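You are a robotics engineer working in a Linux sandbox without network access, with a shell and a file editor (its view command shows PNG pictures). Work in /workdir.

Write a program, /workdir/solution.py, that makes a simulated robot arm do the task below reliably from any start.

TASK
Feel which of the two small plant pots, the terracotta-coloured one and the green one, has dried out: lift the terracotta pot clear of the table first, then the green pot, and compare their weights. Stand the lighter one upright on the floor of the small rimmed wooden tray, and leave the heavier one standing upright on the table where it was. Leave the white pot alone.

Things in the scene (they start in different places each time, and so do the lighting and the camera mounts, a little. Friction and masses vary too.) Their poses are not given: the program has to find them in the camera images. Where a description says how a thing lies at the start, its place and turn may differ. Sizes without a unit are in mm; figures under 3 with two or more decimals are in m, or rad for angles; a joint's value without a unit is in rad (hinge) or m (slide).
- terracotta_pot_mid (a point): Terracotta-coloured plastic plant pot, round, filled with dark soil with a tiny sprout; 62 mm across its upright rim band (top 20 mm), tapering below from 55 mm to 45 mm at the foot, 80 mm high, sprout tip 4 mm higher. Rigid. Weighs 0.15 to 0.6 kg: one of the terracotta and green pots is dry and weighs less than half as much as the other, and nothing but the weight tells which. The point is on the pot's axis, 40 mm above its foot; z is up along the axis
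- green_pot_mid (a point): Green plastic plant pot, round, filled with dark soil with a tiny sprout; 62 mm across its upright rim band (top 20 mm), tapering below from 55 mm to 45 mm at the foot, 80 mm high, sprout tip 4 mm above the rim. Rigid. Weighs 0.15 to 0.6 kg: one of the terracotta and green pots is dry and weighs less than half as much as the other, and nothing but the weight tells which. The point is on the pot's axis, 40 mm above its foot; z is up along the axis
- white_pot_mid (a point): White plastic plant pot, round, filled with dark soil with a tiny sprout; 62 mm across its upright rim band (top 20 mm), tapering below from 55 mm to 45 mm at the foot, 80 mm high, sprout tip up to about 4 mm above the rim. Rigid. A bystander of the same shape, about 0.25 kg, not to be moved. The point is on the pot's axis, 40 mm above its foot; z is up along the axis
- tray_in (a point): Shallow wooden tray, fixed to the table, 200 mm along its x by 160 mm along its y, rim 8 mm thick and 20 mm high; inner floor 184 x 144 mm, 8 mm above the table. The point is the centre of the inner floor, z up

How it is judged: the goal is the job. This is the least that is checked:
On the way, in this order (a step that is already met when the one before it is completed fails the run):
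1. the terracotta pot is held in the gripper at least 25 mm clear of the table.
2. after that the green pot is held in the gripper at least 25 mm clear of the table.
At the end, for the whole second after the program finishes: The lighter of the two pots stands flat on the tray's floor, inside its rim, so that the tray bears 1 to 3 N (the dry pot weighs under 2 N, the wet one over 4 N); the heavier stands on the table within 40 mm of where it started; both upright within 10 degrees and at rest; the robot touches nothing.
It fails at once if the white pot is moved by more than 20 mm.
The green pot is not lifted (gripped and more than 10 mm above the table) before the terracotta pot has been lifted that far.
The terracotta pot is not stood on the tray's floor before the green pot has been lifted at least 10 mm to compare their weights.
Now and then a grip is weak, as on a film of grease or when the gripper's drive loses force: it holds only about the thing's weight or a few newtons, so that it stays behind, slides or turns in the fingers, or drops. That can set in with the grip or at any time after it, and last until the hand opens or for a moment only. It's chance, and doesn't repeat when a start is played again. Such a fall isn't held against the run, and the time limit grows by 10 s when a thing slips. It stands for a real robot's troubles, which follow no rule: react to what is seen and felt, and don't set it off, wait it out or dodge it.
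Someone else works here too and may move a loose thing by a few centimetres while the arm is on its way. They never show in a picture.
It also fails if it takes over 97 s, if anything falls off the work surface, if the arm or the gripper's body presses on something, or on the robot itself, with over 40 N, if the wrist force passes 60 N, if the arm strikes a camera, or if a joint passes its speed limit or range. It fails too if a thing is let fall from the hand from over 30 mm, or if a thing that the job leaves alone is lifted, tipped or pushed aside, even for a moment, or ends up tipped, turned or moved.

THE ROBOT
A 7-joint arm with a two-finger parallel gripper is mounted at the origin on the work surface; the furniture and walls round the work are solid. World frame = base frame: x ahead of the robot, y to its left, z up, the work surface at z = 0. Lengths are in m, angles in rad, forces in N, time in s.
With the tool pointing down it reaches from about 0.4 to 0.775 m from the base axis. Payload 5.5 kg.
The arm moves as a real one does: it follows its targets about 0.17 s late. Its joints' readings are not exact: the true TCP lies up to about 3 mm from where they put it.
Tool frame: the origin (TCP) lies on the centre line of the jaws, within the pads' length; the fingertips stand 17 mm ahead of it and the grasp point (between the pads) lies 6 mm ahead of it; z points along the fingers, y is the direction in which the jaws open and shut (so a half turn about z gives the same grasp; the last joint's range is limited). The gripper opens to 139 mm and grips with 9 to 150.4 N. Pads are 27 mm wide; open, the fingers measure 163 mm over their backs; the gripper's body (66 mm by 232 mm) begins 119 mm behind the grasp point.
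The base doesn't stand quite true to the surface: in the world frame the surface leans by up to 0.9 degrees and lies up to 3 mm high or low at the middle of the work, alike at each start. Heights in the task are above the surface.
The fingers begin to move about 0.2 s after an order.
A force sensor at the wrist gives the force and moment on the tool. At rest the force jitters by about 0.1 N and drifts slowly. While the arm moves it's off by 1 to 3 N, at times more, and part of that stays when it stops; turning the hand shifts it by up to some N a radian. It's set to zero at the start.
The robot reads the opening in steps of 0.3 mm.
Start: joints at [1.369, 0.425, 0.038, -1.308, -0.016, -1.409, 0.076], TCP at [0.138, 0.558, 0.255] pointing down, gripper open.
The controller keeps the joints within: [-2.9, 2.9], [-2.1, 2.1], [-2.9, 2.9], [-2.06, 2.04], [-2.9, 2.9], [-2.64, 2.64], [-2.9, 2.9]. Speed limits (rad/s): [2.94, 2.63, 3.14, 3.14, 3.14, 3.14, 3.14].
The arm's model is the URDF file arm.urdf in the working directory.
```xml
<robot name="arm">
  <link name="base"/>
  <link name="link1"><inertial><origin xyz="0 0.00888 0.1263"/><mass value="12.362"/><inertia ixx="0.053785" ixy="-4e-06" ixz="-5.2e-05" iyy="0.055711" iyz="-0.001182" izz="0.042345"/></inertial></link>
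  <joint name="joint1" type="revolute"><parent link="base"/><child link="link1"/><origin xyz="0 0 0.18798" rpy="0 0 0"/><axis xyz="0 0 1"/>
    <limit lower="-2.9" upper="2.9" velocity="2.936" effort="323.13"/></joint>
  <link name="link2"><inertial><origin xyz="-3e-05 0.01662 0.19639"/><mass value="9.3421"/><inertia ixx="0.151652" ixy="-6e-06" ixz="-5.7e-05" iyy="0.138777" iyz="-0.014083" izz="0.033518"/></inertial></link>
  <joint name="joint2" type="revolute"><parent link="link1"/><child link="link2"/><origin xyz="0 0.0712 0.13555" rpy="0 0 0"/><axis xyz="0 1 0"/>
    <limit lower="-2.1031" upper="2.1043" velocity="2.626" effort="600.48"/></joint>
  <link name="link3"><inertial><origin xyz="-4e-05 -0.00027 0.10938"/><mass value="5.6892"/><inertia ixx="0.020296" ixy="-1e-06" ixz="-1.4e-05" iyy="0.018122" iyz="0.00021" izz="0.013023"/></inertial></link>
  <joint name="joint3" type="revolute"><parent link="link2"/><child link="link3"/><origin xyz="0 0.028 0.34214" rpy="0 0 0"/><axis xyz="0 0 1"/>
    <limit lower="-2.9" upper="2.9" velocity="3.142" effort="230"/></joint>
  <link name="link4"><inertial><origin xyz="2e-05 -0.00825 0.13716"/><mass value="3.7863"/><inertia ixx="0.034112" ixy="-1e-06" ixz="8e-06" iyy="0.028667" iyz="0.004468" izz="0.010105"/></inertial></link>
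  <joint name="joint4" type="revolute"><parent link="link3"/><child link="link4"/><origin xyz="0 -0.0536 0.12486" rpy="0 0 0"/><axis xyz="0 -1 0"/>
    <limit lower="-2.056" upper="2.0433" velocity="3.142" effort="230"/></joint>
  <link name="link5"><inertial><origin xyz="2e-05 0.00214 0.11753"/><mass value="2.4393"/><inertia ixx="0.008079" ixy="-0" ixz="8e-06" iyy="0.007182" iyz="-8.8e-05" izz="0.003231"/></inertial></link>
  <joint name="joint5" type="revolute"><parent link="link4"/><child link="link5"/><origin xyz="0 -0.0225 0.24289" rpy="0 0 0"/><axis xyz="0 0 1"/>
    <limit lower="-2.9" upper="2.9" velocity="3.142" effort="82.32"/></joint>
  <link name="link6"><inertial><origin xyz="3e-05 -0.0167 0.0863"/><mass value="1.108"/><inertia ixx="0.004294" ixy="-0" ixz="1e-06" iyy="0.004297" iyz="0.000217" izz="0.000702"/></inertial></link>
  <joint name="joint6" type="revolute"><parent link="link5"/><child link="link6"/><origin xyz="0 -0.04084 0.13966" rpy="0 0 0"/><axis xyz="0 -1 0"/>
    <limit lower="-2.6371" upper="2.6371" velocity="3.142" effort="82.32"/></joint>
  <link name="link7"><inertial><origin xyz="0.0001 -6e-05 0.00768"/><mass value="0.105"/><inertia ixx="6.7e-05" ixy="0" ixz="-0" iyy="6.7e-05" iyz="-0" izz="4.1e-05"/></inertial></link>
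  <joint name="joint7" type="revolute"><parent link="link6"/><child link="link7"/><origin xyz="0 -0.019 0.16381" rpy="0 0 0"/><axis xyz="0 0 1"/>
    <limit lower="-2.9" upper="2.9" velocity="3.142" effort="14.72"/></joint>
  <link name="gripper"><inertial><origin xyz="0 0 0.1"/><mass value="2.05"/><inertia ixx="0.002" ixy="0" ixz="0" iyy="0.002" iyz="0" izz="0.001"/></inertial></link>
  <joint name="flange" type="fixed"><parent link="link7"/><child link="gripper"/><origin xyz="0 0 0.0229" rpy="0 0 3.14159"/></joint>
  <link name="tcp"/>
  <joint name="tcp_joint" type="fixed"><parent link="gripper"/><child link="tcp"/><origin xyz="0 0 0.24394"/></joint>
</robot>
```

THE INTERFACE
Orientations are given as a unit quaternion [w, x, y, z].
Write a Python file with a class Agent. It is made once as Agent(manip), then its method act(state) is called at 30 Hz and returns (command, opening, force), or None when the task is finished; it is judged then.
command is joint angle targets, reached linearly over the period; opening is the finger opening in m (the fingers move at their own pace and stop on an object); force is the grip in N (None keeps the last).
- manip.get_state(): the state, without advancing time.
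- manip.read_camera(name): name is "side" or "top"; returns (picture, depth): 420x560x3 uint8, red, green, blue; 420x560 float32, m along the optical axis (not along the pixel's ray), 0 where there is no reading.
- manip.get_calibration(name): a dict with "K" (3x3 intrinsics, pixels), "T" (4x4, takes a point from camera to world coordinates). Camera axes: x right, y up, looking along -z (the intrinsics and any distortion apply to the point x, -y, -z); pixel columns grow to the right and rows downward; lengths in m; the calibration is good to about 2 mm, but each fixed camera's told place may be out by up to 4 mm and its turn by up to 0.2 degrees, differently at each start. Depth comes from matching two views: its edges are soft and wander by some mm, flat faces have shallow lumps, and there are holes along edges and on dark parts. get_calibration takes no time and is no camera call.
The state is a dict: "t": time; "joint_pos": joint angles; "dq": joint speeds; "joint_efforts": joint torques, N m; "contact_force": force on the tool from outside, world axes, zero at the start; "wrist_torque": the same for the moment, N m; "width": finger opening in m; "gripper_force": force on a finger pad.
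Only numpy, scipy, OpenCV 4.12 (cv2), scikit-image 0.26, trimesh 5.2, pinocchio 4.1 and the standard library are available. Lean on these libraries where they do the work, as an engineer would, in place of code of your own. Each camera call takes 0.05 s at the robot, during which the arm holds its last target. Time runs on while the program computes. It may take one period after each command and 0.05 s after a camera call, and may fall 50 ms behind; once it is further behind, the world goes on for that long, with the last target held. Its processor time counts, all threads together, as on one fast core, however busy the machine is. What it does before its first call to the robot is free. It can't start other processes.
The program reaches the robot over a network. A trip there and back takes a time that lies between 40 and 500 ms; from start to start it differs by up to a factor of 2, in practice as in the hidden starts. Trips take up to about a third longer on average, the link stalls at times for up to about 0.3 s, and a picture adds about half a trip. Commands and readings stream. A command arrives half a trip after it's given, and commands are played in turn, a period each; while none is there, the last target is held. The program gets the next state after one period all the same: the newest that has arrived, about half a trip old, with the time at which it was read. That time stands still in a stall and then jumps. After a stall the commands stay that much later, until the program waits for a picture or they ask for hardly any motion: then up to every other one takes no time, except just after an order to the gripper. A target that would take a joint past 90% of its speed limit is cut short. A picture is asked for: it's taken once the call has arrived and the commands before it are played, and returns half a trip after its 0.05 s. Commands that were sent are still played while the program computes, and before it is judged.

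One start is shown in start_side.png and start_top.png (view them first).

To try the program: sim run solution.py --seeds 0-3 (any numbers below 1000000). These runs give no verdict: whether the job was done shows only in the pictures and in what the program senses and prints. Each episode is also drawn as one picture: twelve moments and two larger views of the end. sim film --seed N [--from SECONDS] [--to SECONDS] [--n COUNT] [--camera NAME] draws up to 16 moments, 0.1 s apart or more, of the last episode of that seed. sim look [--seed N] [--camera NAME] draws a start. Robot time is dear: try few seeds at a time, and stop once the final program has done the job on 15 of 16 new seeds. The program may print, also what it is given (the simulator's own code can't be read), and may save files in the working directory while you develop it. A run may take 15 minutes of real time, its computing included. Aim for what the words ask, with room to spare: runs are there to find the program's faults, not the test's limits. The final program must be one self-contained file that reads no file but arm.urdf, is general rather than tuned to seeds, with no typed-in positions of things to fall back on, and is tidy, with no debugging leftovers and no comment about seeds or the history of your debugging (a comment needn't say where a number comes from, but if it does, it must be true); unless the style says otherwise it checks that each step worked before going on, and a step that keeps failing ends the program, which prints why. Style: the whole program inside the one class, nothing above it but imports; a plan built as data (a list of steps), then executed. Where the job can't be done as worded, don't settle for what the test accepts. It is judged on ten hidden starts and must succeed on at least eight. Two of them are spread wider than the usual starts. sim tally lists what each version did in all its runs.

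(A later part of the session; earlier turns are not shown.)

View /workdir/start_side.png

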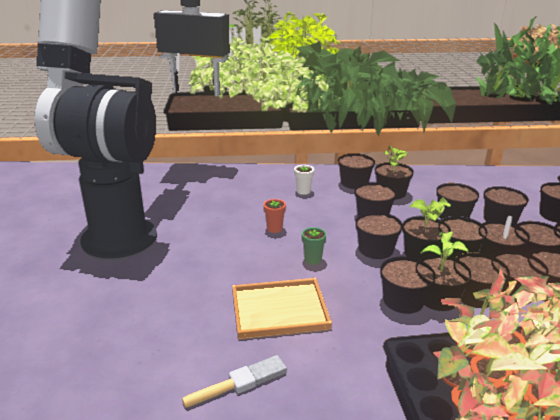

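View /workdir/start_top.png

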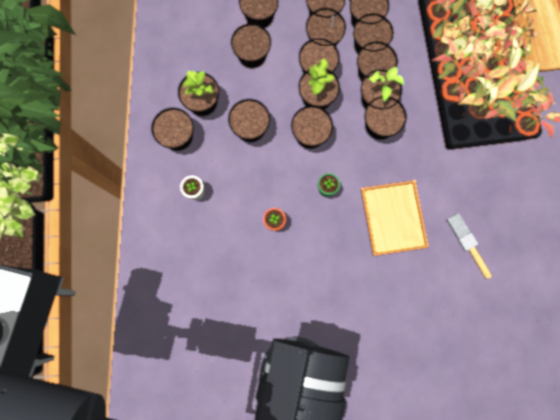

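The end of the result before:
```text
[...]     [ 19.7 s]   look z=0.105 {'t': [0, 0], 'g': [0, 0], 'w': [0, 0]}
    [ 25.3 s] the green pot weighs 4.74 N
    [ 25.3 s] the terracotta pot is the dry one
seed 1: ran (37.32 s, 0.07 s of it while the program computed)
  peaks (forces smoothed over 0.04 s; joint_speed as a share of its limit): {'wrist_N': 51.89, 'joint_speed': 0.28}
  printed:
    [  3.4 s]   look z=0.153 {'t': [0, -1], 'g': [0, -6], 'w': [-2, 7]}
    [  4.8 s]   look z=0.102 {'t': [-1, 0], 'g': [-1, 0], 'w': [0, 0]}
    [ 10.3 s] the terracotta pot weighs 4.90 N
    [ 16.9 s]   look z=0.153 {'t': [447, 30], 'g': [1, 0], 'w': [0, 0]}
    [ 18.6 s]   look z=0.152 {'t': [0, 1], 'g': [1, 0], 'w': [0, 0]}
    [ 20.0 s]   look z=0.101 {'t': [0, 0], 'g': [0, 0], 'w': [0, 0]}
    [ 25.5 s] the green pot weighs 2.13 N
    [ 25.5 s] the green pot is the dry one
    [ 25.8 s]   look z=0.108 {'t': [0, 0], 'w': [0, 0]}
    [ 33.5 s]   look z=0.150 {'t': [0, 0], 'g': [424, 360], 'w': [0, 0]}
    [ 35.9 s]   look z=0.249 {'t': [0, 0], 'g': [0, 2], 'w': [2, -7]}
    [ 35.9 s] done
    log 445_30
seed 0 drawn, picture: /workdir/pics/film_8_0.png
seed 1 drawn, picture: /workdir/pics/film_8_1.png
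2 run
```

```bash
cd /workdir; cat > dev/pl.py <<'E'
import pickle,sys,numpy as np
L,S,I=pickle.load(open('dev/log_%s.pk'%sys.argv[1],'rb'))
np.set_printoptions(precision=2,suppress=True,linewidth=200)
a,b,k=float(sys.argv[2]),float(sys.argv[3]),int(sys.argv[4])
for st,p,m,o,q in L[::k]:
    if a<=st['t']<=b: print('%.2f z %.1f %.1f'%(st['t'],p[2]*1e3,m[2]*1e3),'exy',(m-p)[:2]*1e3,'F',st['contact_force'],'M',st['wrist_torque'],'w %.1f g %.1f'%(st['width']*1e3,st['gripper_force']),st['joint_efforts'][[1,3]])
E
python dev/pl.py 445_30 4.5 17 3; python dev/pl.py 445_30 19.5 33 5
```

View /workdir/pics/film_8_1.png

```text
4.78 z 102.5 102.5 exy [ 0.04 -0.01] F [-0.06  0.21  0.04] M [0.   0.   0.01] w 104.0 g 0.0 [-55.52  17.85]
4.87 z 102.5 102.5 exy [ 0.07 -0.  ] F [ 0.17  0.02 -0.16] M [-0.    0.01 -0.  ] w 104.0 g 0.0 [-55.84  17.85]
4.97 z 102.5 102.4 exy [ 0.32 -0.01] F [-0.08 -0.03  0.01] M [-0.01  0.   -0.  ] w 104.0 g 0.0 [-56.22  17.85]
5.08 z 102.5 102.4 exy [ 0.5  -0.04] F [-0.04  0.19 -0.02] M [ 0.01 -0.   -0.  ] w 104.0 g 0.0 [-57.6   17.73]
5.17 z 102.5 102.3 exy [ 0.32 -0.08] F [-0.05  0.06  0.06] M [ 0.01 -0.   -0.  ] w 104.0 g 0.0 [-61.6   17.71]
5.28 z 102.2 102.2 exy [ 0.06 -0.11] F [0.22 0.2  0.16] M [-0.01  0.01 -0.  ] w 104.0 g 0.0 [-62.32  18.  ]
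5.38 z 100.1 102.3 exy [-0.   -0.12] F [-0.06  0.08 -0.24] M [-0.  0. -0.] w 104.0 g 0.0 [-60.3   17.91]
5.47 z 96.6 102.4 exy [ 0.08 -0.12] F [-0.14  0.2   0.07] M [0.   0.01 0.  ] w 104.0 g 0.0 [-56.66  17.42]
5.58 z 93.1 101.9 exy [ 0.39 -0.03] F [0.16 0.11 0.38] M [ 0.    0.01 -0.  ] w 104.0 g 0.0 [-32.19  17.08]
5.67 z 89.6 100.2 exy [0.69 0.19] F [0.22 0.34 0.47] M [ 0.    0.01 -0.  ] w 104.0 g 0.0 [-25.03  17.11]
5.78 z 86.1 96.7 exy [0.4  0.39] F [-0.13  0.52  0.03] M [0.01 0.01 0.  ] w 104.0 g 0.0 [-35.06  17.41]
5.88 z 82.6 92.6 exy [0.04 0.28] F [-0.12  0.01 -0.11] M [0.   0.01 0.  ] w 104.0 g 0.0 [-41.58  17.43]
5.97 z 79.1 88.9 exy [-0.1  0.1] F [-0.65  0.09 -0.01] M [-0. -0. -0.] w 104.0 g 0.0 [-41.56  17.26]
6.08 z 75.6 85.4 exy [-0.06  0.04] F [ 0.3  -0.22  0.56] M [-0. -0. -0.] w 104.0 g 0.0 [-39.79  17.05]
6.17 z 72.1 82.3 exy [0.01 0.02] F [ 0.07 -0.09 -0.01] M [ 0.   -0.    0.01] w 104.0 g 0.0 [-39.12  16.9 ]
6.28 z 68.6 78.5 exy [0.02 0.01] F [-0.06  0.22  0.38] M [ 0.  0. -0.] w 104.0 g 0.0 [-39.48  16.82]
6.38 z 65.1 75.0 exy [0.01 0.02] F [-0.39  0.47 -0.01] M [-0.  0. -0.] w 104.0 g 0.0 [-40.11  16.61]
6.47 z 61.7 71.5 exy [0.01 0.  ] F [ 0.53  0.08 -0.2 ] M [-0.    0.   -0.01] w 104.0 g 0.0 [-40.49  16.47]
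6.58 z 59.7 68.0 exy [0.01 0.01] F [-0.28  0.5   0.46] M [ 0.  0. -0.] w 104.0 g 0.0 [-40.69  16.32]
6.67 z 59.5 64.5 exy [0.01 0.  ] F [-0.05 -0.12  0.01] M [0. 0. 0.] w 104.0 g 0.0 [-42.52  16.35]
6.78 z 59.5 61.5 exy [-0.15 -0.03] F [-0.07  0.22 -0.34] M [ 0.    0.01 -0.  ] w 104.0 g 0.0 [-49.71  16.75]
6.88 z 59.5 59.9 exy [-0.27 -0.11] F [ 0.21  0.36 -0.27] M [ 0.    0.01 -0.  ] w 104.0 g 0.0 [-50.5   16.54]
6.97 z 59.5 59.6 exy [-0.07 -0.06] F [-0.01  0.22  0.08] M [-0.    0.01  0.  ] w 104.0 g 0.0 [-46.3   16.05]
7.08 z 59.5 59.6 exy [ 0.05 -0.01] F [0.23 0.26 0.25] M [ 0.   -0.01 -0.01] w 104.0 g 0.0 [-46.6   15.99]
7.17 z 59.5 59.5 exy [0.05 0.02] F [0.25 0.07 0.03] M [ 0.    0.01 -0.01] w 104.0 g 0.0 [-46.58  16.  ]
7.28 z 59.5 59.5 exy [0.02 0.02] F [ 0.31  0.03 -0.09] M [ 0.    0.   -0.01] w 104.0 g 0.0 [-46.56  15.99]
7.38 z 59.5 59.5 exy [0.04 0.02] F [ 0.18  0.32 -0.06] M [-0. -0.  0.] w 104.0 g 0.0 [-46.35  16.  ]
7.47 z 59.5 59.5 exy [0.02 0.02] F [0.27 0.22 0.24] M [0. 0. 0.] w 104.0 g 0.0 [-46.12  16.  ]
7.58 z 59.5 59.5 exy [0.01 0.03] F [0.31 0.1  0.08] M [ 0.    0.   -0.01] w 104.0 g 0.0 [-45.93  15.98]
7.67 z 59.5 59.5 exy [0.01 0.01] F [0.21 0.2  0.06] M [-0.    0.01  0.  ] w 104.0 g 0.0 [-45.71  15.99]
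7.78 z 59.5 59.5 exy [0.02 0.03] F [0.29 0.24 0.03] M [ 0.    0.   -0.01] w 104.0 g 0.0 [-45.49  15.98]
7.88 z 59.5 59.5 exy [0.01 0.04] F [ 0.35  0.14 -0.08] M [ 0.    0.01 -0.  ] w 92.2 g 0.0 [-45.28  15.96]
7.97 z 59.5 59.5 exy [-0.05  0.03] F [-4.46  1.18  6.04] M [0.32 1.43 0.  ] w 65.3 g 2.2 [-45.04  15.97]
8.07 z 59.5 59.5 exy [-0.03  0.01] F [-0.38  0.34  2.56] M [ 0.02  0.11 -0.02] w 61.7 g 25.0 [-44.8   16.38]
8.18 z 59.5 59.5 exy [-0.04 -0.01] F [-0.51  0.63  2.74] M [ 0.05  0.13 -0.  ] w 61.7 g 25.0 [-44.53  16.35]
8.28 z 59.5 59.5 exy [-0.02 -0.01] F [-0.63  0.44  2.48] M [ 0.05  0.13 -0.01] w 61.7 g 25.0 [-44.3   16.32]
8.38 z 59.9 59.5 exy [-0.02  0.  ] F [-0.6   0.52  2.59] M [ 0.05  0.13 -0.01] w 61.7 g 25.0 [-44.05  16.34]
8.47 z 63.5 59.5 exy [-0.03  0.01] F [-0.35  0.38  2.57] M [ 0.05  0.13 -0.01] w 61.7 g 25.0 [-43.88  16.39]
8.57 z 69.5 59.5 exy [-0.03 -0.  ] F [-0.63  0.43  2.61] M [ 0.05  0.14 -0.01] w 61.7 g 25.0 [-51.37  17.91]
8.68 z 75.5 59.8 exy [-0.68  0.12] F [ 0.31  0.32 -6.09] M [ 0.04 -0.06 -0.  ] w 61.7 g 25.0 [-85.58  24.88]
8.78 z 81.5 63.3 exy [-1.69  0.03] F [-0.18  0.08 -6.  ] M [-0.01  0.05 -0.  ] w 61.7 g 25.0 [-85.16  25.11]
8.88 z 87.5 69.7 exy [-0.64 -0.12] F [ 0.07 -0.27 -4.88] M [-0.02 -0.02  0.  ] w 61.7 g 25.0 [-68.42  23.81]
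8.97 z 93.5 76.6 exy [0.06 0.04] F [-0.29 -0.17 -5.12] M [-0.01 -0.02  0.01] w 61.7 g 25.0 [-60.61  23.99]
9.07 z 99.5 82.8 exy [0.18 0.16] F [-0.06 -0.18 -4.98] M [-0.01 -0.01 -0.01] w 61.7 g 25.0 [-61.83  24.46]
9.18 z 105.4 88.7 exy [0.1  0.14] F [ 0.41  0.17 -4.92] M [-0.01 -0.    0.01] w 61.7 g 25.0 [-64.29  24.82]
9.28 z 109.1 94.6 exy [0.02 0.13] F [-0.04  0.45 -4.94] M [-0.  0.  0.] w 61.7 g 25.0 [-64.73  25.15]
9.38 z 109.5 100.5 exy [0.01 0.08] F [-0.38 -0.69 -4.89] M [-0.01  0.01  0.  ] w 61.7 g 25.0 [-61.78  25.06]
9.47 z 109.5 105.8 exy [0.27 0.12] F [-0.01 -0.07 -4.4 ] M [-0.02  0.   -0.  ] w 61.7 g 25.0 [-50.56  24.05]
9.57 z 109.5 108.6 exy [0.43 0.17] F [ 0.26  0.45 -3.89] M [-0.01 -0.02 -0.01] w 61.7 g 25.0 [-48.84  24.35]
9.68 z 109.5 109.2 exy [0.13 0.09] F [ 0.24  0.31 -4.85] M [-0.    0.02 -0.01] w 61.7 g 25.0 [-55.64  25.38]
9.78 z 109.5 109.3 exy [-0.08  0.02] F [-0.02  0.26 -4.66] M [-0.01  0.01  0.01] w 61.7 g 25.0 [-55.16  25.56]
9.88 z 109.5 109.4 exy [-0.08 -0.01] F [ 0.08  0.3  -4.69] M [-0. -0. -0.] w 61.7 g 25.0 [-55.22  25.53]
9.97 z 109.5 109.4 exy [-0.07 -0.03] F [ 0.06  0.32 -4.88] M [-0.   -0.01 -0.  ] w 61.7 g 25.0 [-55.31  25.58]
10.07 z 109.5 109.4 exy [-0.04 -0.02] F [ 0.08  0.08 -4.81] M [-0.  0.  0.] w 61.7 g 25.0 [-55.61  25.58]
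10.18 z 109.5 109.4 exy [-0.04 -0.03] F [-0.    0.2  -4.76] M [-0.  0. -0.] w 61.7 g 25.0 [-55.97  25.57]
10.28 z 109.5 109.4 exy [-0.02 -0.05] F [ 0.04  0.16 -5.07] M [-0.01 -0.   -0.  ] w 61.7 g 25.0 [-56.35  25.56]
10.38 z 109.1 109.4 exy [-0.03 -0.03] F [ 0.06  0.3  -4.87] M [-0.01  0.01 -0.  ] w 61.7 g 25.0 [-56.74  25.58]
10.47 z 106.1 109.4 exy [-0.02 -0.04] F [-0.    0.16 -4.93] M [-0.  0. -0.] w 61.7 g 25.0 [-57.01  25.6 ]
10.57 z 101.1 109.4 exy [-0.03 -0.03] F [ 0.04  0.15 -4.93] M [-0.01 -0.    0.  ] w 61.7 g 25.0 [-51.8   24.01]
10.68 z 96.1 109.1 exy [ 0.45 -0.09] F [-0.26  0.06 -4.01] M [ 0.01  0.02 -0.  ] w 61.7 g 25.0 [-25.36  17.46]
10.78 z 91.1 106.1 exy [ 0.98 -0.13] F [-0.02  0.43 -4.24] M [ 0.   -0.03  0.  ] w 61.7 g 25.0 [-25.72  18.27]
10.88 z 86.5 100.9 exy [0.32 0.  ] F [-0.18  0.22 -4.66] M [ 0.    0.02 -0.  ] w 61.7 g 25.0 [-37.93  19.23]
10.97 z 84.5 95.3 exy [-0.09  0.04] F [ 0.36  0.05 -4.38] M [0.   0.01 0.01] w 61.7 g 25.0 [-43.78  19.06]
11.07 z 84.5 90.2 exy [-0.21 -0.04] F [-0.33  0.11 -4.6 ] M [-0.   -0.01 -0.  ] w 61.7 g 25.0 [-47.14  19.31]
11.18 z 84.5 86.4 exy [-0.39 -0.16] F [-0.08 -0.09 -5.31] M [-0.  0. -0.] w 61.7 g 25.0 [-54.52  19.79]
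11.28 z 84.5 84.8 exy [-0.34 -0.2 ] F [-0.09  0.14 -5.23] M [-0.01  0.01  0.  ] w 61.7 g 25.0 [-50.83  19.19]
11.38 z 84.5 84.6 exy [-0.03 -0.12] F [ 0.53  0.02 -4.78] M [-0.   -0.01 -0.  ] w 61.7 g 25.0 [-48.37  18.52]
11.47 z 84.5 84.6 exy [ 0.06 -0.04] F [ 0.06 -0.21 -4.97] M [-0. -0. -0.] w 61.7 g 25.0 [-48.75  18.52]
11.57 z 84.0 84.5 exy [ 0.05 -0.  ] F [ 0.24 -0.16 -4.94] M [-0.01 -0.   -0.  ] w 61.7 g 25.0 [-48.81  18.53]
11.68 z 83.0 84.5 exy [0.05 0.  ] F [ 0.29 -0.23 -4.77] M [-0.01  0.    0.  ] w 61.7 g 25.0 [-48.02  18.45]
11.78 z 82.0 84.4 exy [0.11 0.07] F [ 0.24  0.15 -4.85] M [0.01 0.01 0.01] w 61.7 g 25.0 [-41.19  18.32]
11.88 z 81.0 84.0 exy [0.24 0.09] F [ 0.06 -0.1  -4.59] M [-0.01  0.   -0.  ] w 61.7 g 25.0 [-37.65  18.21]
11.97 z 80.0 83.0 exy [0.17 0.05] F [ 0.13 -0.45 -4.73] M [-0.01  0.   -0.  ] w 61.7 g 25.0 [-40.65  18.36]
12.07 z 79.0 81.9 exy [ 0.04 -0.  ] F [ 0.27  0.05 -5.13] M [-0.01 -0.   -0.  ] w 61.7 g 25.0 [-42.96  18.39]
12.18 z 78.0 80.8 exy [-0.03 -0.03] F [-0.11  0.   -4.87] M [-0.01  0.    0.  ] w 61.7 g 25.0 [-43.09  18.34]
12.28 z 77.0 79.8 exy [-0.   -0.02] F [ 0.14  0.08 -4.99] M [-0.01 -0.    0.  ] w 61.7 g 25.0 [-42.53  18.25]
12.38 z 76.0 78.8 exy [-0.01  0.01] F [ 0.06 -0.17 -4.89] M [-0. -0. -0.] w 61.7 g 25.0 [-42.23  18.22]
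12.47 z 75.0 77.8 exy [0.01 0.  ] F [-0.08  0.03 -4.59] M [-0. -0.  0.] w 61.7 g 25.0 [-42.33  18.17]
12.57 z 74.0 76.8 exy [0.   0.02] F [ 0.11  0.21 -4.36] M [0.   0.01 0.01] w 61.7 g 25.0 [-42.52  18.13]
12.68 z 73.0 75.8 exy [0.   0.01] F [ 0.19  0.36 -4.25] M [ 0.    0.   -0.01] w 61.7 g 25.0 [-42.64  18.11]
12.78 z 72.0 74.8 exy [0.   0.01] F [-0.08  0.14 -4.58] M [-0.  0.  0.] w 61.7 g 25.0 [-42.68  18.05]
12.87 z 71.0 73.9 exy [ 0.01 -0.01] F [ 0.16  0.09 -4.91] M [-0. -0.  0.] w 61.7 g 25.0 [-42.72  17.99]
12.97 z 70.0 72.8 exy [0. 0.] F [ 0.35  0.   -4.77] M [-0.  0.  0.] w 61.7 g 25.0 [-42.82  17.94]
13.07 z 69.0 71.8 exy [0.01 0.01] F [ 0.01  0.44 -4.65] M [-0. -0. -0.] w 61.7 g 25.0 [-42.92  17.87]
13.18 z 68.0 70.8 exy [0.01 0.  ] F [ 0.05  0.24 -4.72] M [-0. -0.  0.] w 61.7 g 25.0 [-43.01  17.84]
13.28 z 67.0 69.8 exy [ 0. -0.] F [ 0.12  0.19 -4.81] M [-0.01 -0.01 -0.01] w 61.7 g 25.0 [-43.08  17.8 ]
13.38 z 66.0 68.8 exy [0.   0.02] F [ 0.18  0.4  -4.68] M [-0.   -0.01  0.  ] w 61.7 g 25.0 [-43.14  17.73]
13.47 z 65.0 67.8 exy [ 0.   -0.02] F [-0.11 -0.   -4.62] M [-0.   -0.01  0.  ] w 61.7 g 25.0 [-43.27  17.68]
13.57 z 64.0 66.8 exy [ 0.01 -0.  ] F [ 0.03  0.08 -4.69] M [-0.01  0.    0.  ] w 61.7 g 25.0 [-43.31  17.64]
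13.68 z 63.0 65.8 exy [ 0. -0.] F [ 0.15 -0.04 -4.74] M [-0.01  0.01 -0.01] w 61.7 g 25.0 [-43.39  17.61]
13.78 z 62.0 64.8 exy [ 0.01 -0.  ] F [ 0.3   0.23 -4.99] M [-0.01 -0.   -0.  ] w 61.7 g 25.0 [-43.48  17.55]
13.88 z 61.0 63.8 exy [-0.  0.] F [ 0.38  0.02 -4.82] M [-0.01  0.   -0.  ] w 61.7 g 25.0 [-43.53  17.52]
13.97 z 60.0 62.8 exy [ 0. -0.] F [ 0.36  0.08 -4.81] M [-0.01  0.   -0.01] w 61.7 g 25.0 [-43.63  17.44]
14.07 z 59.0 61.8 exy [0.   0.01] F [ 0.21  0.34 -4.75] M [-0.01  0.   -0.  ] w 61.7 g 25.0 [-43.7   17.41]
14.18 z 58.0 60.8 exy [ 0.01 -0.01] F [ 0.31  0.22 -4.49] M [-0.02  0.01  0.  ] w 61.7 g 25.0 [-43.78  17.35]
14.28 z 57.0 59.8 exy [-0.02 -0.01] F [ 0.08  0.24 -4.67] M [-0.01  0.   -0.  ] w 61.7 g 25.0 [-43.87  17.32]
14.38 z 57.0 59.2 exy [ 0.03 -0.07] F [-4.81  2.85 28.67] M [ 0.71  1.4  -0.01] w 61.7 g 25.0 [-34.6   13.57]
14.47 z 58.3 59.1 exy [ 0.14 -0.08] F [-9.12  3.81 42.65] M [ 0.98  2.77 -0.01] w 61.7 g 25.0 [-26.03  10.66]
14.57 z 59.4 59.0 exy [ 0.2  -0.09] F [-10.61   4.26  50.81] M [ 1.13  3.29 -0.02] w 61.7 g 24.9 [-25.49  10.05]
14.68 z 59.5 59.0 exy [ 0.19 -0.09] F [-10.53   4.16  50.42] M [ 1.13  3.28 -0.02] w 61.7 g 24.9 [-39.79  12.92]
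14.78 z 59.5 59.0 exy [ 0.16 -0.08] F [-8.37  3.45 44.18] M [ 0.91  2.6  -0.02] w 61.7 g 25.0 [-48.38  15.36]
14.88 z 59.5 59.1 exy [ 0.11 -0.03] F [-6.32  2.57 33.23] M [ 0.64  1.91 -0.01] w 61.7 g 25.0 [-50.11  16.68]
14.97 z 59.5 59.1 exy [ 0.1  -0.04] F [0.73 0.53 5.88] M [0.13 0.26 0.  ] w 62.0 g 2.3 [-51.31  17.01]
15.07 z 59.5 59.0 exy [-0.01 -0.04] F [-0.04  0.32  0.09] M [0.01 0.02 0.  ] w 82.0 g 0.0 [-52.45  17.28]
15.18 z 59.5 59.0 exy [ 0.   -0.04] F [-0.15  0.1  -0.07] M [0.   0.02 0.  ] w 100.7 g 0.0 [-55.46  17.29]
15.28 z 59.6 59.1 exy [ 0.03 -0.03] F [-0.25  0.2  -0.15] M [-0.    0.01 -0.  ] w 103.6 g 0.0 [-58.59  17.31]
15.38 z 62.4 59.1 exy [ 0.04 -0.14] F [ 0.07 -0.17 -0.08] M [-0.  0. -0.] w 104.0 g 0.0 [-61.68  17.3 ]
15.47 z 72.4 59.1 exy [ 0.03 -0.22] F [ 0.03 -0.08 -0.15] M [0. 0. 0.] w 104.0 g 0.0 [-67.71  18.03]
15.57 z 87.0 59.7 exy [-0.6  -0.31] F [-0.25 -0.18 -1.02] M [-0.03  0.01 -0.01] w 104.0 g 0.0 [-85.22  24.54]
15.68 z 102.0 64.5 exy [-1.47 -0.03] F [-0.53  0.5  -1.7 ] M [ 0.02  0.02 -0.  ] w 104.0 g 0.0 [-101.3    25.55]
15.78 z 117.0 75.6 exy [-0.87 -0.04] F [ 0.24  0.27 -2.28] M [-0.01  0.01  0.  ] w 104.0 g 0.0 [-85.43  24.47]
15.88 z 132.0 90.2 exy [0.15 0.21] F [-0.08 -0.3  -0.21] M [-0.   -0.01  0.  ] w 104.0 g 0.0 [-61.83  24.01]
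15.97 z 145.4 105.4 exy [0.56 0.46] F [ 0.23 -0.43  0.15] M [ 0. -0. -0.] w 104.0 g 0.0 [-56.76  24.59]
16.07 z 152.4 120.3 exy [0.65 0.52] F [-0.51 -0.66 -0.93] M [-0.    0.01  0.  ] w 104.0 g 0.0 [-56.45  25.01]
16.18 z 153.5 134.8 exy [0.77 0.55] F [-0.79  0.97  0.84] M [0.   0.02 0.  ] w 104.0 g 0.0 [-46.73  23.83]
16.27 z 153.5 146.3 exy [1.14 0.59] F [0.36 0.8  1.31] M [-0.    0.01  0.  ] w 104.0 g 0.0 [-27.76  21.97]
16.38 z 153.5 151.8 exy [0.98 0.47] F [ 0.14 -0.04  1.43] M [-0.01  0.01 -0.  ] w 104.0 g 0.0 [-33.06  23.16]
16.48 z 153.5 152.9 exy [0.21 0.23] F [-0.13  0.07 -0.09] M [0.   0.01 0.  ] w 104.0 g 0.0 [-41.15  25.21]
16.57 z 153.5 153.2 exy [-0.09  0.08] F [ 0.25  0.18 -0.05] M [-0.  0. -0.] w 104.0 g 0.0 [-38.94  25.57]
16.86 z 153.5 153.5 exy [-0.03 -0.03] F [ 0.01  0.18 -0.07] M [0. 0. 0.] w 104.0 g 0.0 [-36.31  25.67]
16.96 z 153.5 153.5 exy [ 0.02 -0.26] F [ 0.16  0.02 -0.04] M [0.   0.01 0.01] w 104.0 g 0.0 [-35.63  25.71]
19.64 z 100.9 101.2 exy [-0.2  -0.27] F [-0.08 -0.27  0.16] M [ 0.01 -0.02 -0.  ] w 104.0 g 0.0 [-51.53  18.22]
19.81 z 100.9 101.0 exy [0.1  0.03] F [-0.   -0.22  0.01] M [0. 0. 0.] w 104.0 g 0.0 [-53.79  18.  ]
20.16 z 100.9 100.9 exy [-0.05  0.03] F [-0.09  0.2  -0.09] M [-0.01  0.    0.  ] w 104.0 g 0.0 [-54.47  17.96]
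20.32 z 100.9 100.9 exy [-0.27 -0.06] F [-0.1   0.1   0.09] M [-0.    0.01  0.  ] w 104.0 g 0.0 [-54.01  18.19]
20.49 z 100.8 100.9 exy [-0.23 -0.13] F [0.05 0.09 0.04] M [-0.01  0.   -0.  ] w 104.0 g 0.0 [-50.61  20.02]
20.66 z 97.4 100.9 exy [-0.21 -0.17] F [-0.06 -0.22 -0.04] M [ 0.    0.   -0.01] w 104.0 g 0.0 [-47.53  21.63]
20.82 z 91.5 100.6 exy [0.52 0.4 ] F [0.13 0.08 0.76] M [ 0.01 -0.01  0.  ] w 104.0 g 0.0 [-26.8   16.28]
20.99 z 85.7 95.9 exy [0.41 0.36] F [ 0.23  0.14 -0.15] M [ 0.    0.01 -0.  ] w 104.0 g 0.0 [-35.18  17.58]
21.16 z 79.9 89.6 exy [-0.02 -0.01] F [ 0.33  0.18 -0.37] M [-0.01  0.   -0.01] w 104.0 g 0.0 [-40.73  17.49]
21.32 z 74.0 83.8 exy [-0.02 -0.02] F [ 0.06  0.11 -0.03] M [-0.    0.01 -0.  ] w 104.0 g 0.0 [-38.78  17.2 ]
21.49 z 68.2 78.1 exy [0.02 0.01] F [-0.13  0.07 -0.25] M [-0.  0. -0.] w 104.0 g 0.0 [-39.04  16.92]
21.65 z 62.4 72.5 exy [0.01 0.02] F [0.2  0.36 0.15] M [ 0.01  0.01 -0.01] w 104.0 g 0.0 [-39.83  16.72]
21.82 z 58.1 66.4 exy [0.   0.01] F [0.22 0.25 0.65] M [0.01 0.   0.01] w 104.0 g 0.0 [-40.27  16.46]
21.99 z 57.9 60.8 exy [-0.07 -0.05] F [-0.11 -0.13 -0.17] M [-0.    0.01 -0.  ] w 104.0 g 0.0 [-46.9   16.77]
22.16 z 57.9 58.1 exy [-0.19 -0.18] F [ 0.23  0.19 -0.24] M [-0.  0. -0.] w 104.0 g 0.0 [-48.33  16.52]
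22.32 z 57.9 58.0 exy [0.03 0.  ] F [ 0.1   0.31 -0.22] M [ 0.01  0.   -0.01] w 104.0 g 0.0 [-46.29  16.11]
22.49 z 57.9 57.9 exy [0.04 0.04] F [0.18 0.14 0.3 ] M [ 0.    0.01 -0.01] w 104.0 g 0.0 [-46.16  16.08]
22.66 z 57.9 57.9 exy [0.04 0.03] F [0.19 0.15 0.15] M [ 0.  0. -0.] w 104.0 g 0.0 [-45.86  16.1 ]
22.82 z 57.9 57.9 exy [0.01 0.02] F [0.23 0.07 0.02] M [-0.01 -0.    0.  ] w 104.0 g 0.0 [-45.5   16.11]
22.99 z 57.9 57.9 exy [0.02 0.03] F [0.17 0.13 0.05] M [ 0.01  0.   -0.  ] w 104.0 g 0.0 [-45.14  16.12]
23.16 z 57.9 57.9 exy [0.01 0.02] F [ 0.3  -0.06  0.15] M [ 0.    0.   -0.01] w 92.2 g 0.0 [-44.76  16.1 ]
23.32 z 57.9 57.9 exy [0.01 0.02] F [0.12 0.12 0.69] M [ 0.   -0.06 -0.  ] w 60.4 g 25.0 [-44.38  16.29]
23.49 z 57.9 57.9 exy [0.01 0.03] F [0.1  0.07 0.23] M [ 0.02  0.04 -0.01] w 60.4 g 8.0 [-44.02  16.3 ]
23.66 z 58.3 57.9 exy [0.01 0.02] F [ 0.   -0.22  0.14] M [ 0.01  0.06 -0.  ] w 60.4 g 1.7 [-43.66  16.32]
23.82 z 65.9 57.9 exy [0.01 0.02] F [0.29 0.02 0.22] M [ 0.    0.05 -0.01] w 60.4 g 1.6 [-46.86  16.98]
23.99 z 75.9 59.1 exy [-1.08 -0.36] F [ 0.49  0.82 -0.98] M [-0.02 -0.08  0.  ] w 60.4 g 1.6 [-87.41  24.06]
24.16 z 85.9 68.2 exy [-0.54 -0.26] F [-0.27  0.07 -1.64] M [-0.01 -0.01  0.  ] w 60.4 g 25.0 [-66.51  23.29]
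24.32 z 95.9 79.2 exy [0.14 0.19] F [ 0.51 -0.43 -1.73] M [-0.02 -0.    0.  ] w 60.4 g 25.0 [-59.49  23.58]
24.49 z 105.5 89.0 exy [0.01 0.15] F [ 0.94  0.36 -2.19] M [-0.01  0.01 -0.  ] w 60.4 g 25.0 [-63.01  24.19]
24.66 z 107.9 98.9 exy [0.  0.1] F [-0.01  0.43 -2.39] M [-0.02  0.01  0.  ] w 60.4 g 25.0 [-60.08  24.29]
24.82 z 107.9 106.4 exy [0.35 0.31] F [ 0.19  0.35 -1.51] M [-0.01 -0.01 -0.01] w 60.4 g 25.0 [-45.68  23.29]
24.99 z 107.9 107.7 exy [-0.02  0.05] F [ 0.25  0.13 -2.34] M [-0.02  0.01  0.  ] w 60.4 g 25.0 [-53.8   24.73]
25.16 z 107.9 107.8 exy [-0.08 -0.04] F [ 0.35  0.08 -2.02] M [-0.02  0.   -0.01] w 60.4 g 25.0 [-53.67  24.75]
25.32 z 107.9 107.8 exy [-0.03 -0.05] F [ 0.55  0.01 -1.95] M [-0.01  0.    0.  ] w 60.4 g 25.0 [-53.95  24.79]
25.49 z 107.9 107.8 exy [-0.01 -0.04] F [ 0.24  0.07 -2.1 ] M [-0.01  0.   -0.01] w 60.4 g 25.0 [-54.58  24.78]
25.84 z 107.9 107.8 exy [-0.02 -0.11] F [ 0.35  0.12 -2.1 ] M [-0.02  0.   -0.01] w 60.4 g 25.0 [-56.03  24.77]
26.01 z 107.9 107.8 exy [-1.44 -9.05] F [ 0.22  0.29 -2.05] M [-0.01  0.01  0.  ] w 60.4 g 25.0 [-56.06  24.93]
26.17 z 107.9 108.7 exy [ -2.64 -28.6 ] F [-0.04 -1.09 -2.12] M [-0.19  0.03 -0.01] w 60.4 g 25.0 [-21.29  27.98]
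26.34 z 107.9 109.1 exy [ -5.91 -34.58] F [ 0.53 -0.08 -2.04] M [-0.08 -0.   -0.  ] w 60.4 g 25.0 [-27.4   26.18]
26.51 z 107.9 107.9 exy [-11.43 -33.82] F [-0.67  0.51 -2.6 ] M [0.   0.08 0.  ] w 60.4 g 25.0 [-35.4  27.2]
26.68 z 107.9 107.8 exy [ -6.95 -35.09] F [-0.17 -0.3  -1.81] M [-0.01 -0.01 -0.  ] w 60.4 g 25.0 [-43.2   25.51]
26.84 z 107.9 107.4 exy [ -3.57 -36.64] F [-0.19 -0.33 -1.89] M [-0.04 -0.05  0.  ] w 60.4 g 25.0 [-53.6   25.37]
27.01 z 107.9 107.9 exy [ -4.98 -36.  ] F [ 0.14  0.27 -1.36] M [-0.01  0.03 -0.  ] w 60.4 g 25.0 [-43.27  27.01]
27.18 z 107.9 108.2 exy [ -0.79 -28.16] F [ 0.26  0.56 -1.8 ] M [ 0.   -0.02  0.01] w 60.4 g 25.0 [-49.19  25.85]
27.34 z 107.9 107.2 exy [ 0.55 -9.94] F [ 0.63  1.1  -2.07] M [ 0.13 -0.02 -0.  ] w 60.4 g 25.0 [-75.02  23.05]
27.51 z 105.9 107.2 exy [-0.43 -1.47] F [ 0.13  0.43 -1.82] M [0.06 0.03 0.  ] w 60.4 g 25.0 [-64.96  25.22]
27.68 z 97.9 107.9 exy [ 0.02 -0.65] F [ 0.05 -0.31 -1.96] M [-0.04  0.02 -0.01] w 60.4 g 25.0 [-49.75  23.98]
27.84 z 90.5 104.4 exy [0.96 0.02] F [ 0.23  0.45 -1.19] M [ 0.01 -0.02 -0.  ] w 60.4 g 25.0 [-43.77  18.88]
28.01 z 89.5 95.4 exy [ 0.18 -0.34] F [ 0.5  -0.11 -1.95] M [-0.01  0.01 -0.  ] w 60.4 g 25.0 [-59.82  20.62]
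28.18 z 89.5 89.9 exy [-0.24 -0.47] F [ 0.18 -0.01 -2.44] M [-0.01  0.01  0.  ] w 60.4 g 25.0 [-66.04  20.83]
28.34 z 89.5 89.5 exy [ 0.04 -0.11] F [ 0.49  0.04 -2.12] M [-0.01 -0.   -0.  ] w 60.4 g 25.0 [-63.14  19.81]
28.51 z 88.9 89.4 exy [ 0.03 -0.06] F [ 0.34 -0.1  -1.84] M [-0.01  0.01 -0.  ] w 60.4 g 25.0 [-64.82  19.84]
28.68 z 87.3 89.3 exy [ 0.05 -0.06] F [ 0.29 -0.02 -1.88] M [-0.02  0.01 -0.  ] w 60.4 g 25.0 [-62.63  19.63]
28.84 z 85.6 88.9 exy [0.2  0.14] F [ 0.28  0.01 -1.6 ] M [-0.01  0.    0.  ] w 60.4 g 25.0 [-50.91  19.62]
29.01 z 84.0 87.1 exy [0.11 0.06] F [ 0.45  0.41 -1.72] M [-0.01  0.01 -0.  ] w 60.4 g 25.0 [-55.16  19.74]
29.18 z 82.3 85.1 exy [-0.01 -0.03] F [-0.11  0.25 -1.79] M [-0.02  0.01  0.  ] w 60.4 g 25.0 [-56.22  19.71]
29.34 z 80.6 83.4 exy [-0.05  0.07] F [-0.13 -0.03 -2.01] M [-0.01  0.01  0.01] w 60.4 g 25.0 [-55.36  19.6 ]
29.51 z 79.0 81.8 exy [-0.05  0.08] F [ 0.18  0.27 -1.85] M [-0.01  0.01 -0.  ] w 60.4 g 25.0 [-55.47  19.55]
29.68 z 77.3 80.1 exy [-0.08  0.09] F [ 0.35  0.07 -2.03] M [-0.01  0.   -0.  ] w 60.4 g 25.0 [-55.65  19.51]
29.84 z 75.6 78.4 exy [-0.08  0.1 ] F [ 0.15 -0.19 -1.74] M [-0.01  0.01  0.  ] w 60.4 g 25.0 [-55.73  19.44]
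30.01 z 74.0 76.8 exy [-0.12  0.13] F [ 0.31  0.31 -1.61] M [-0.01  0.   -0.  ] w 60.4 g 25.0 [-55.8   19.39]
30.18 z 72.3 75.1 exy [-0.13  0.17] F [-0.1   0.36 -1.91] M [-0.01  0.   -0.  ] w 60.4 g 25.0 [-55.92  19.34]
30.34 z 70.6 73.4 exy [-0.18  0.19] F [ 0.15  0.3  -2.02] M [-0.01  0.01  0.  ] w 60.4 g 25.0 [-56.    19.28]
30.50 z 69.0 71.9 exy [-0.2   0.25] F [ 0.33  0.32 -1.8 ] M [-0.01  0.   -0.01] w 60.4 g 25.0 [-56.06  19.27]
30.68 z 67.3 70.1 exy [-0.12  0.14] F [ 0.27  0.26 -1.95] M [-0.02  0.01 -0.01] w 60.4 g 25.0 [-56.18  19.16]
30.84 z 65.6 68.4 exy [-0.02  0.05] F [ 0.27  0.14 -1.9 ] M [-0.01  0.01  0.  ] w 60.4 g 25.0 [-56.31  19.13]
31.01 z 64.0 66.8 exy [-0.01  0.  ] F [ 0.17 -0.05 -2.01] M [-0.02  0.    0.  ] w 60.4 g 25.0 [-56.38  19.07]
31.17 z 63.9 66.3 exy [0.11 0.15] F [-6.01 -2.1  32.13] M [-0.46  2.4   0.  ] w 60.4 g 25.0 [-38.62  13.61]
31.34 z 66.3 66.2 exy [0.52 0.36] F [-8.16 -5.59 46.74] M [-1.37  2.5  -0.04] w 60.4 g 25.0 [-35.64  11.31]
31.50 z 66.4 66.2 exy [0.53 0.37] F [-7.69 -5.29 46.16] M [-1.32  2.3  -0.04] w 60.4 g 25.0 [-55.66  16.42]
31.68 z 66.4 66.2 exy [0.48 0.34] F [-3.03 -3.81 31.69] M [-1.02  0.91 -0.07] w 60.4 g 25.0 [-61.39  17.7 ]
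31.84 z 66.4 66.0 exy [0.2  0.28] F [ 0.47 -0.07  0.54] M [-0.01 -0.05  0.01] w 80.7 g 0.0 [-61.9  18.9]
32.01 z 66.4 66.0 exy [0.16 0.3 ] F [-0.16  0.01  0.03] M [-0.01  0.01 -0.  ] w 103.0 g 0.0 [-64.85  18.88]
32.17 z 71.7 66.0 exy [0.18 0.27] F [0.04 0.38 0.24] M [ 0.  0. -0.] w 104.0 g 0.0 [-68.42  18.87]
32.34 z 93.9 66.2 exy [-0.84 -0.53] F [-0.1   0.12 -0.9 ] M [-0.01  0.    0.  ] w 104.0 g 0.0 [-96.63  27.03]
32.51 z 118.9 77.6 exy [-1.31 -0.81] F [ 0.35 -0.36 -1.2 ] M [-0.  0. -0.] w 104.0 g 0.0 [-104.33   27.46]
32.67 z 142.3 101.0 exy [0.11 0.34] F [ 0.31  0.09 -0.17] M [-0.   -0.01 -0.  ] w 104.0 g 0.0 [-72.21  26.01]
32.83 z 150.4 126.2 exy [0.48 0.52] F [-0.07 -0.24  0.66] M [-0.01  0.01 -0.01] w 104.0 g 0.0 [-68.36  26.04]
```

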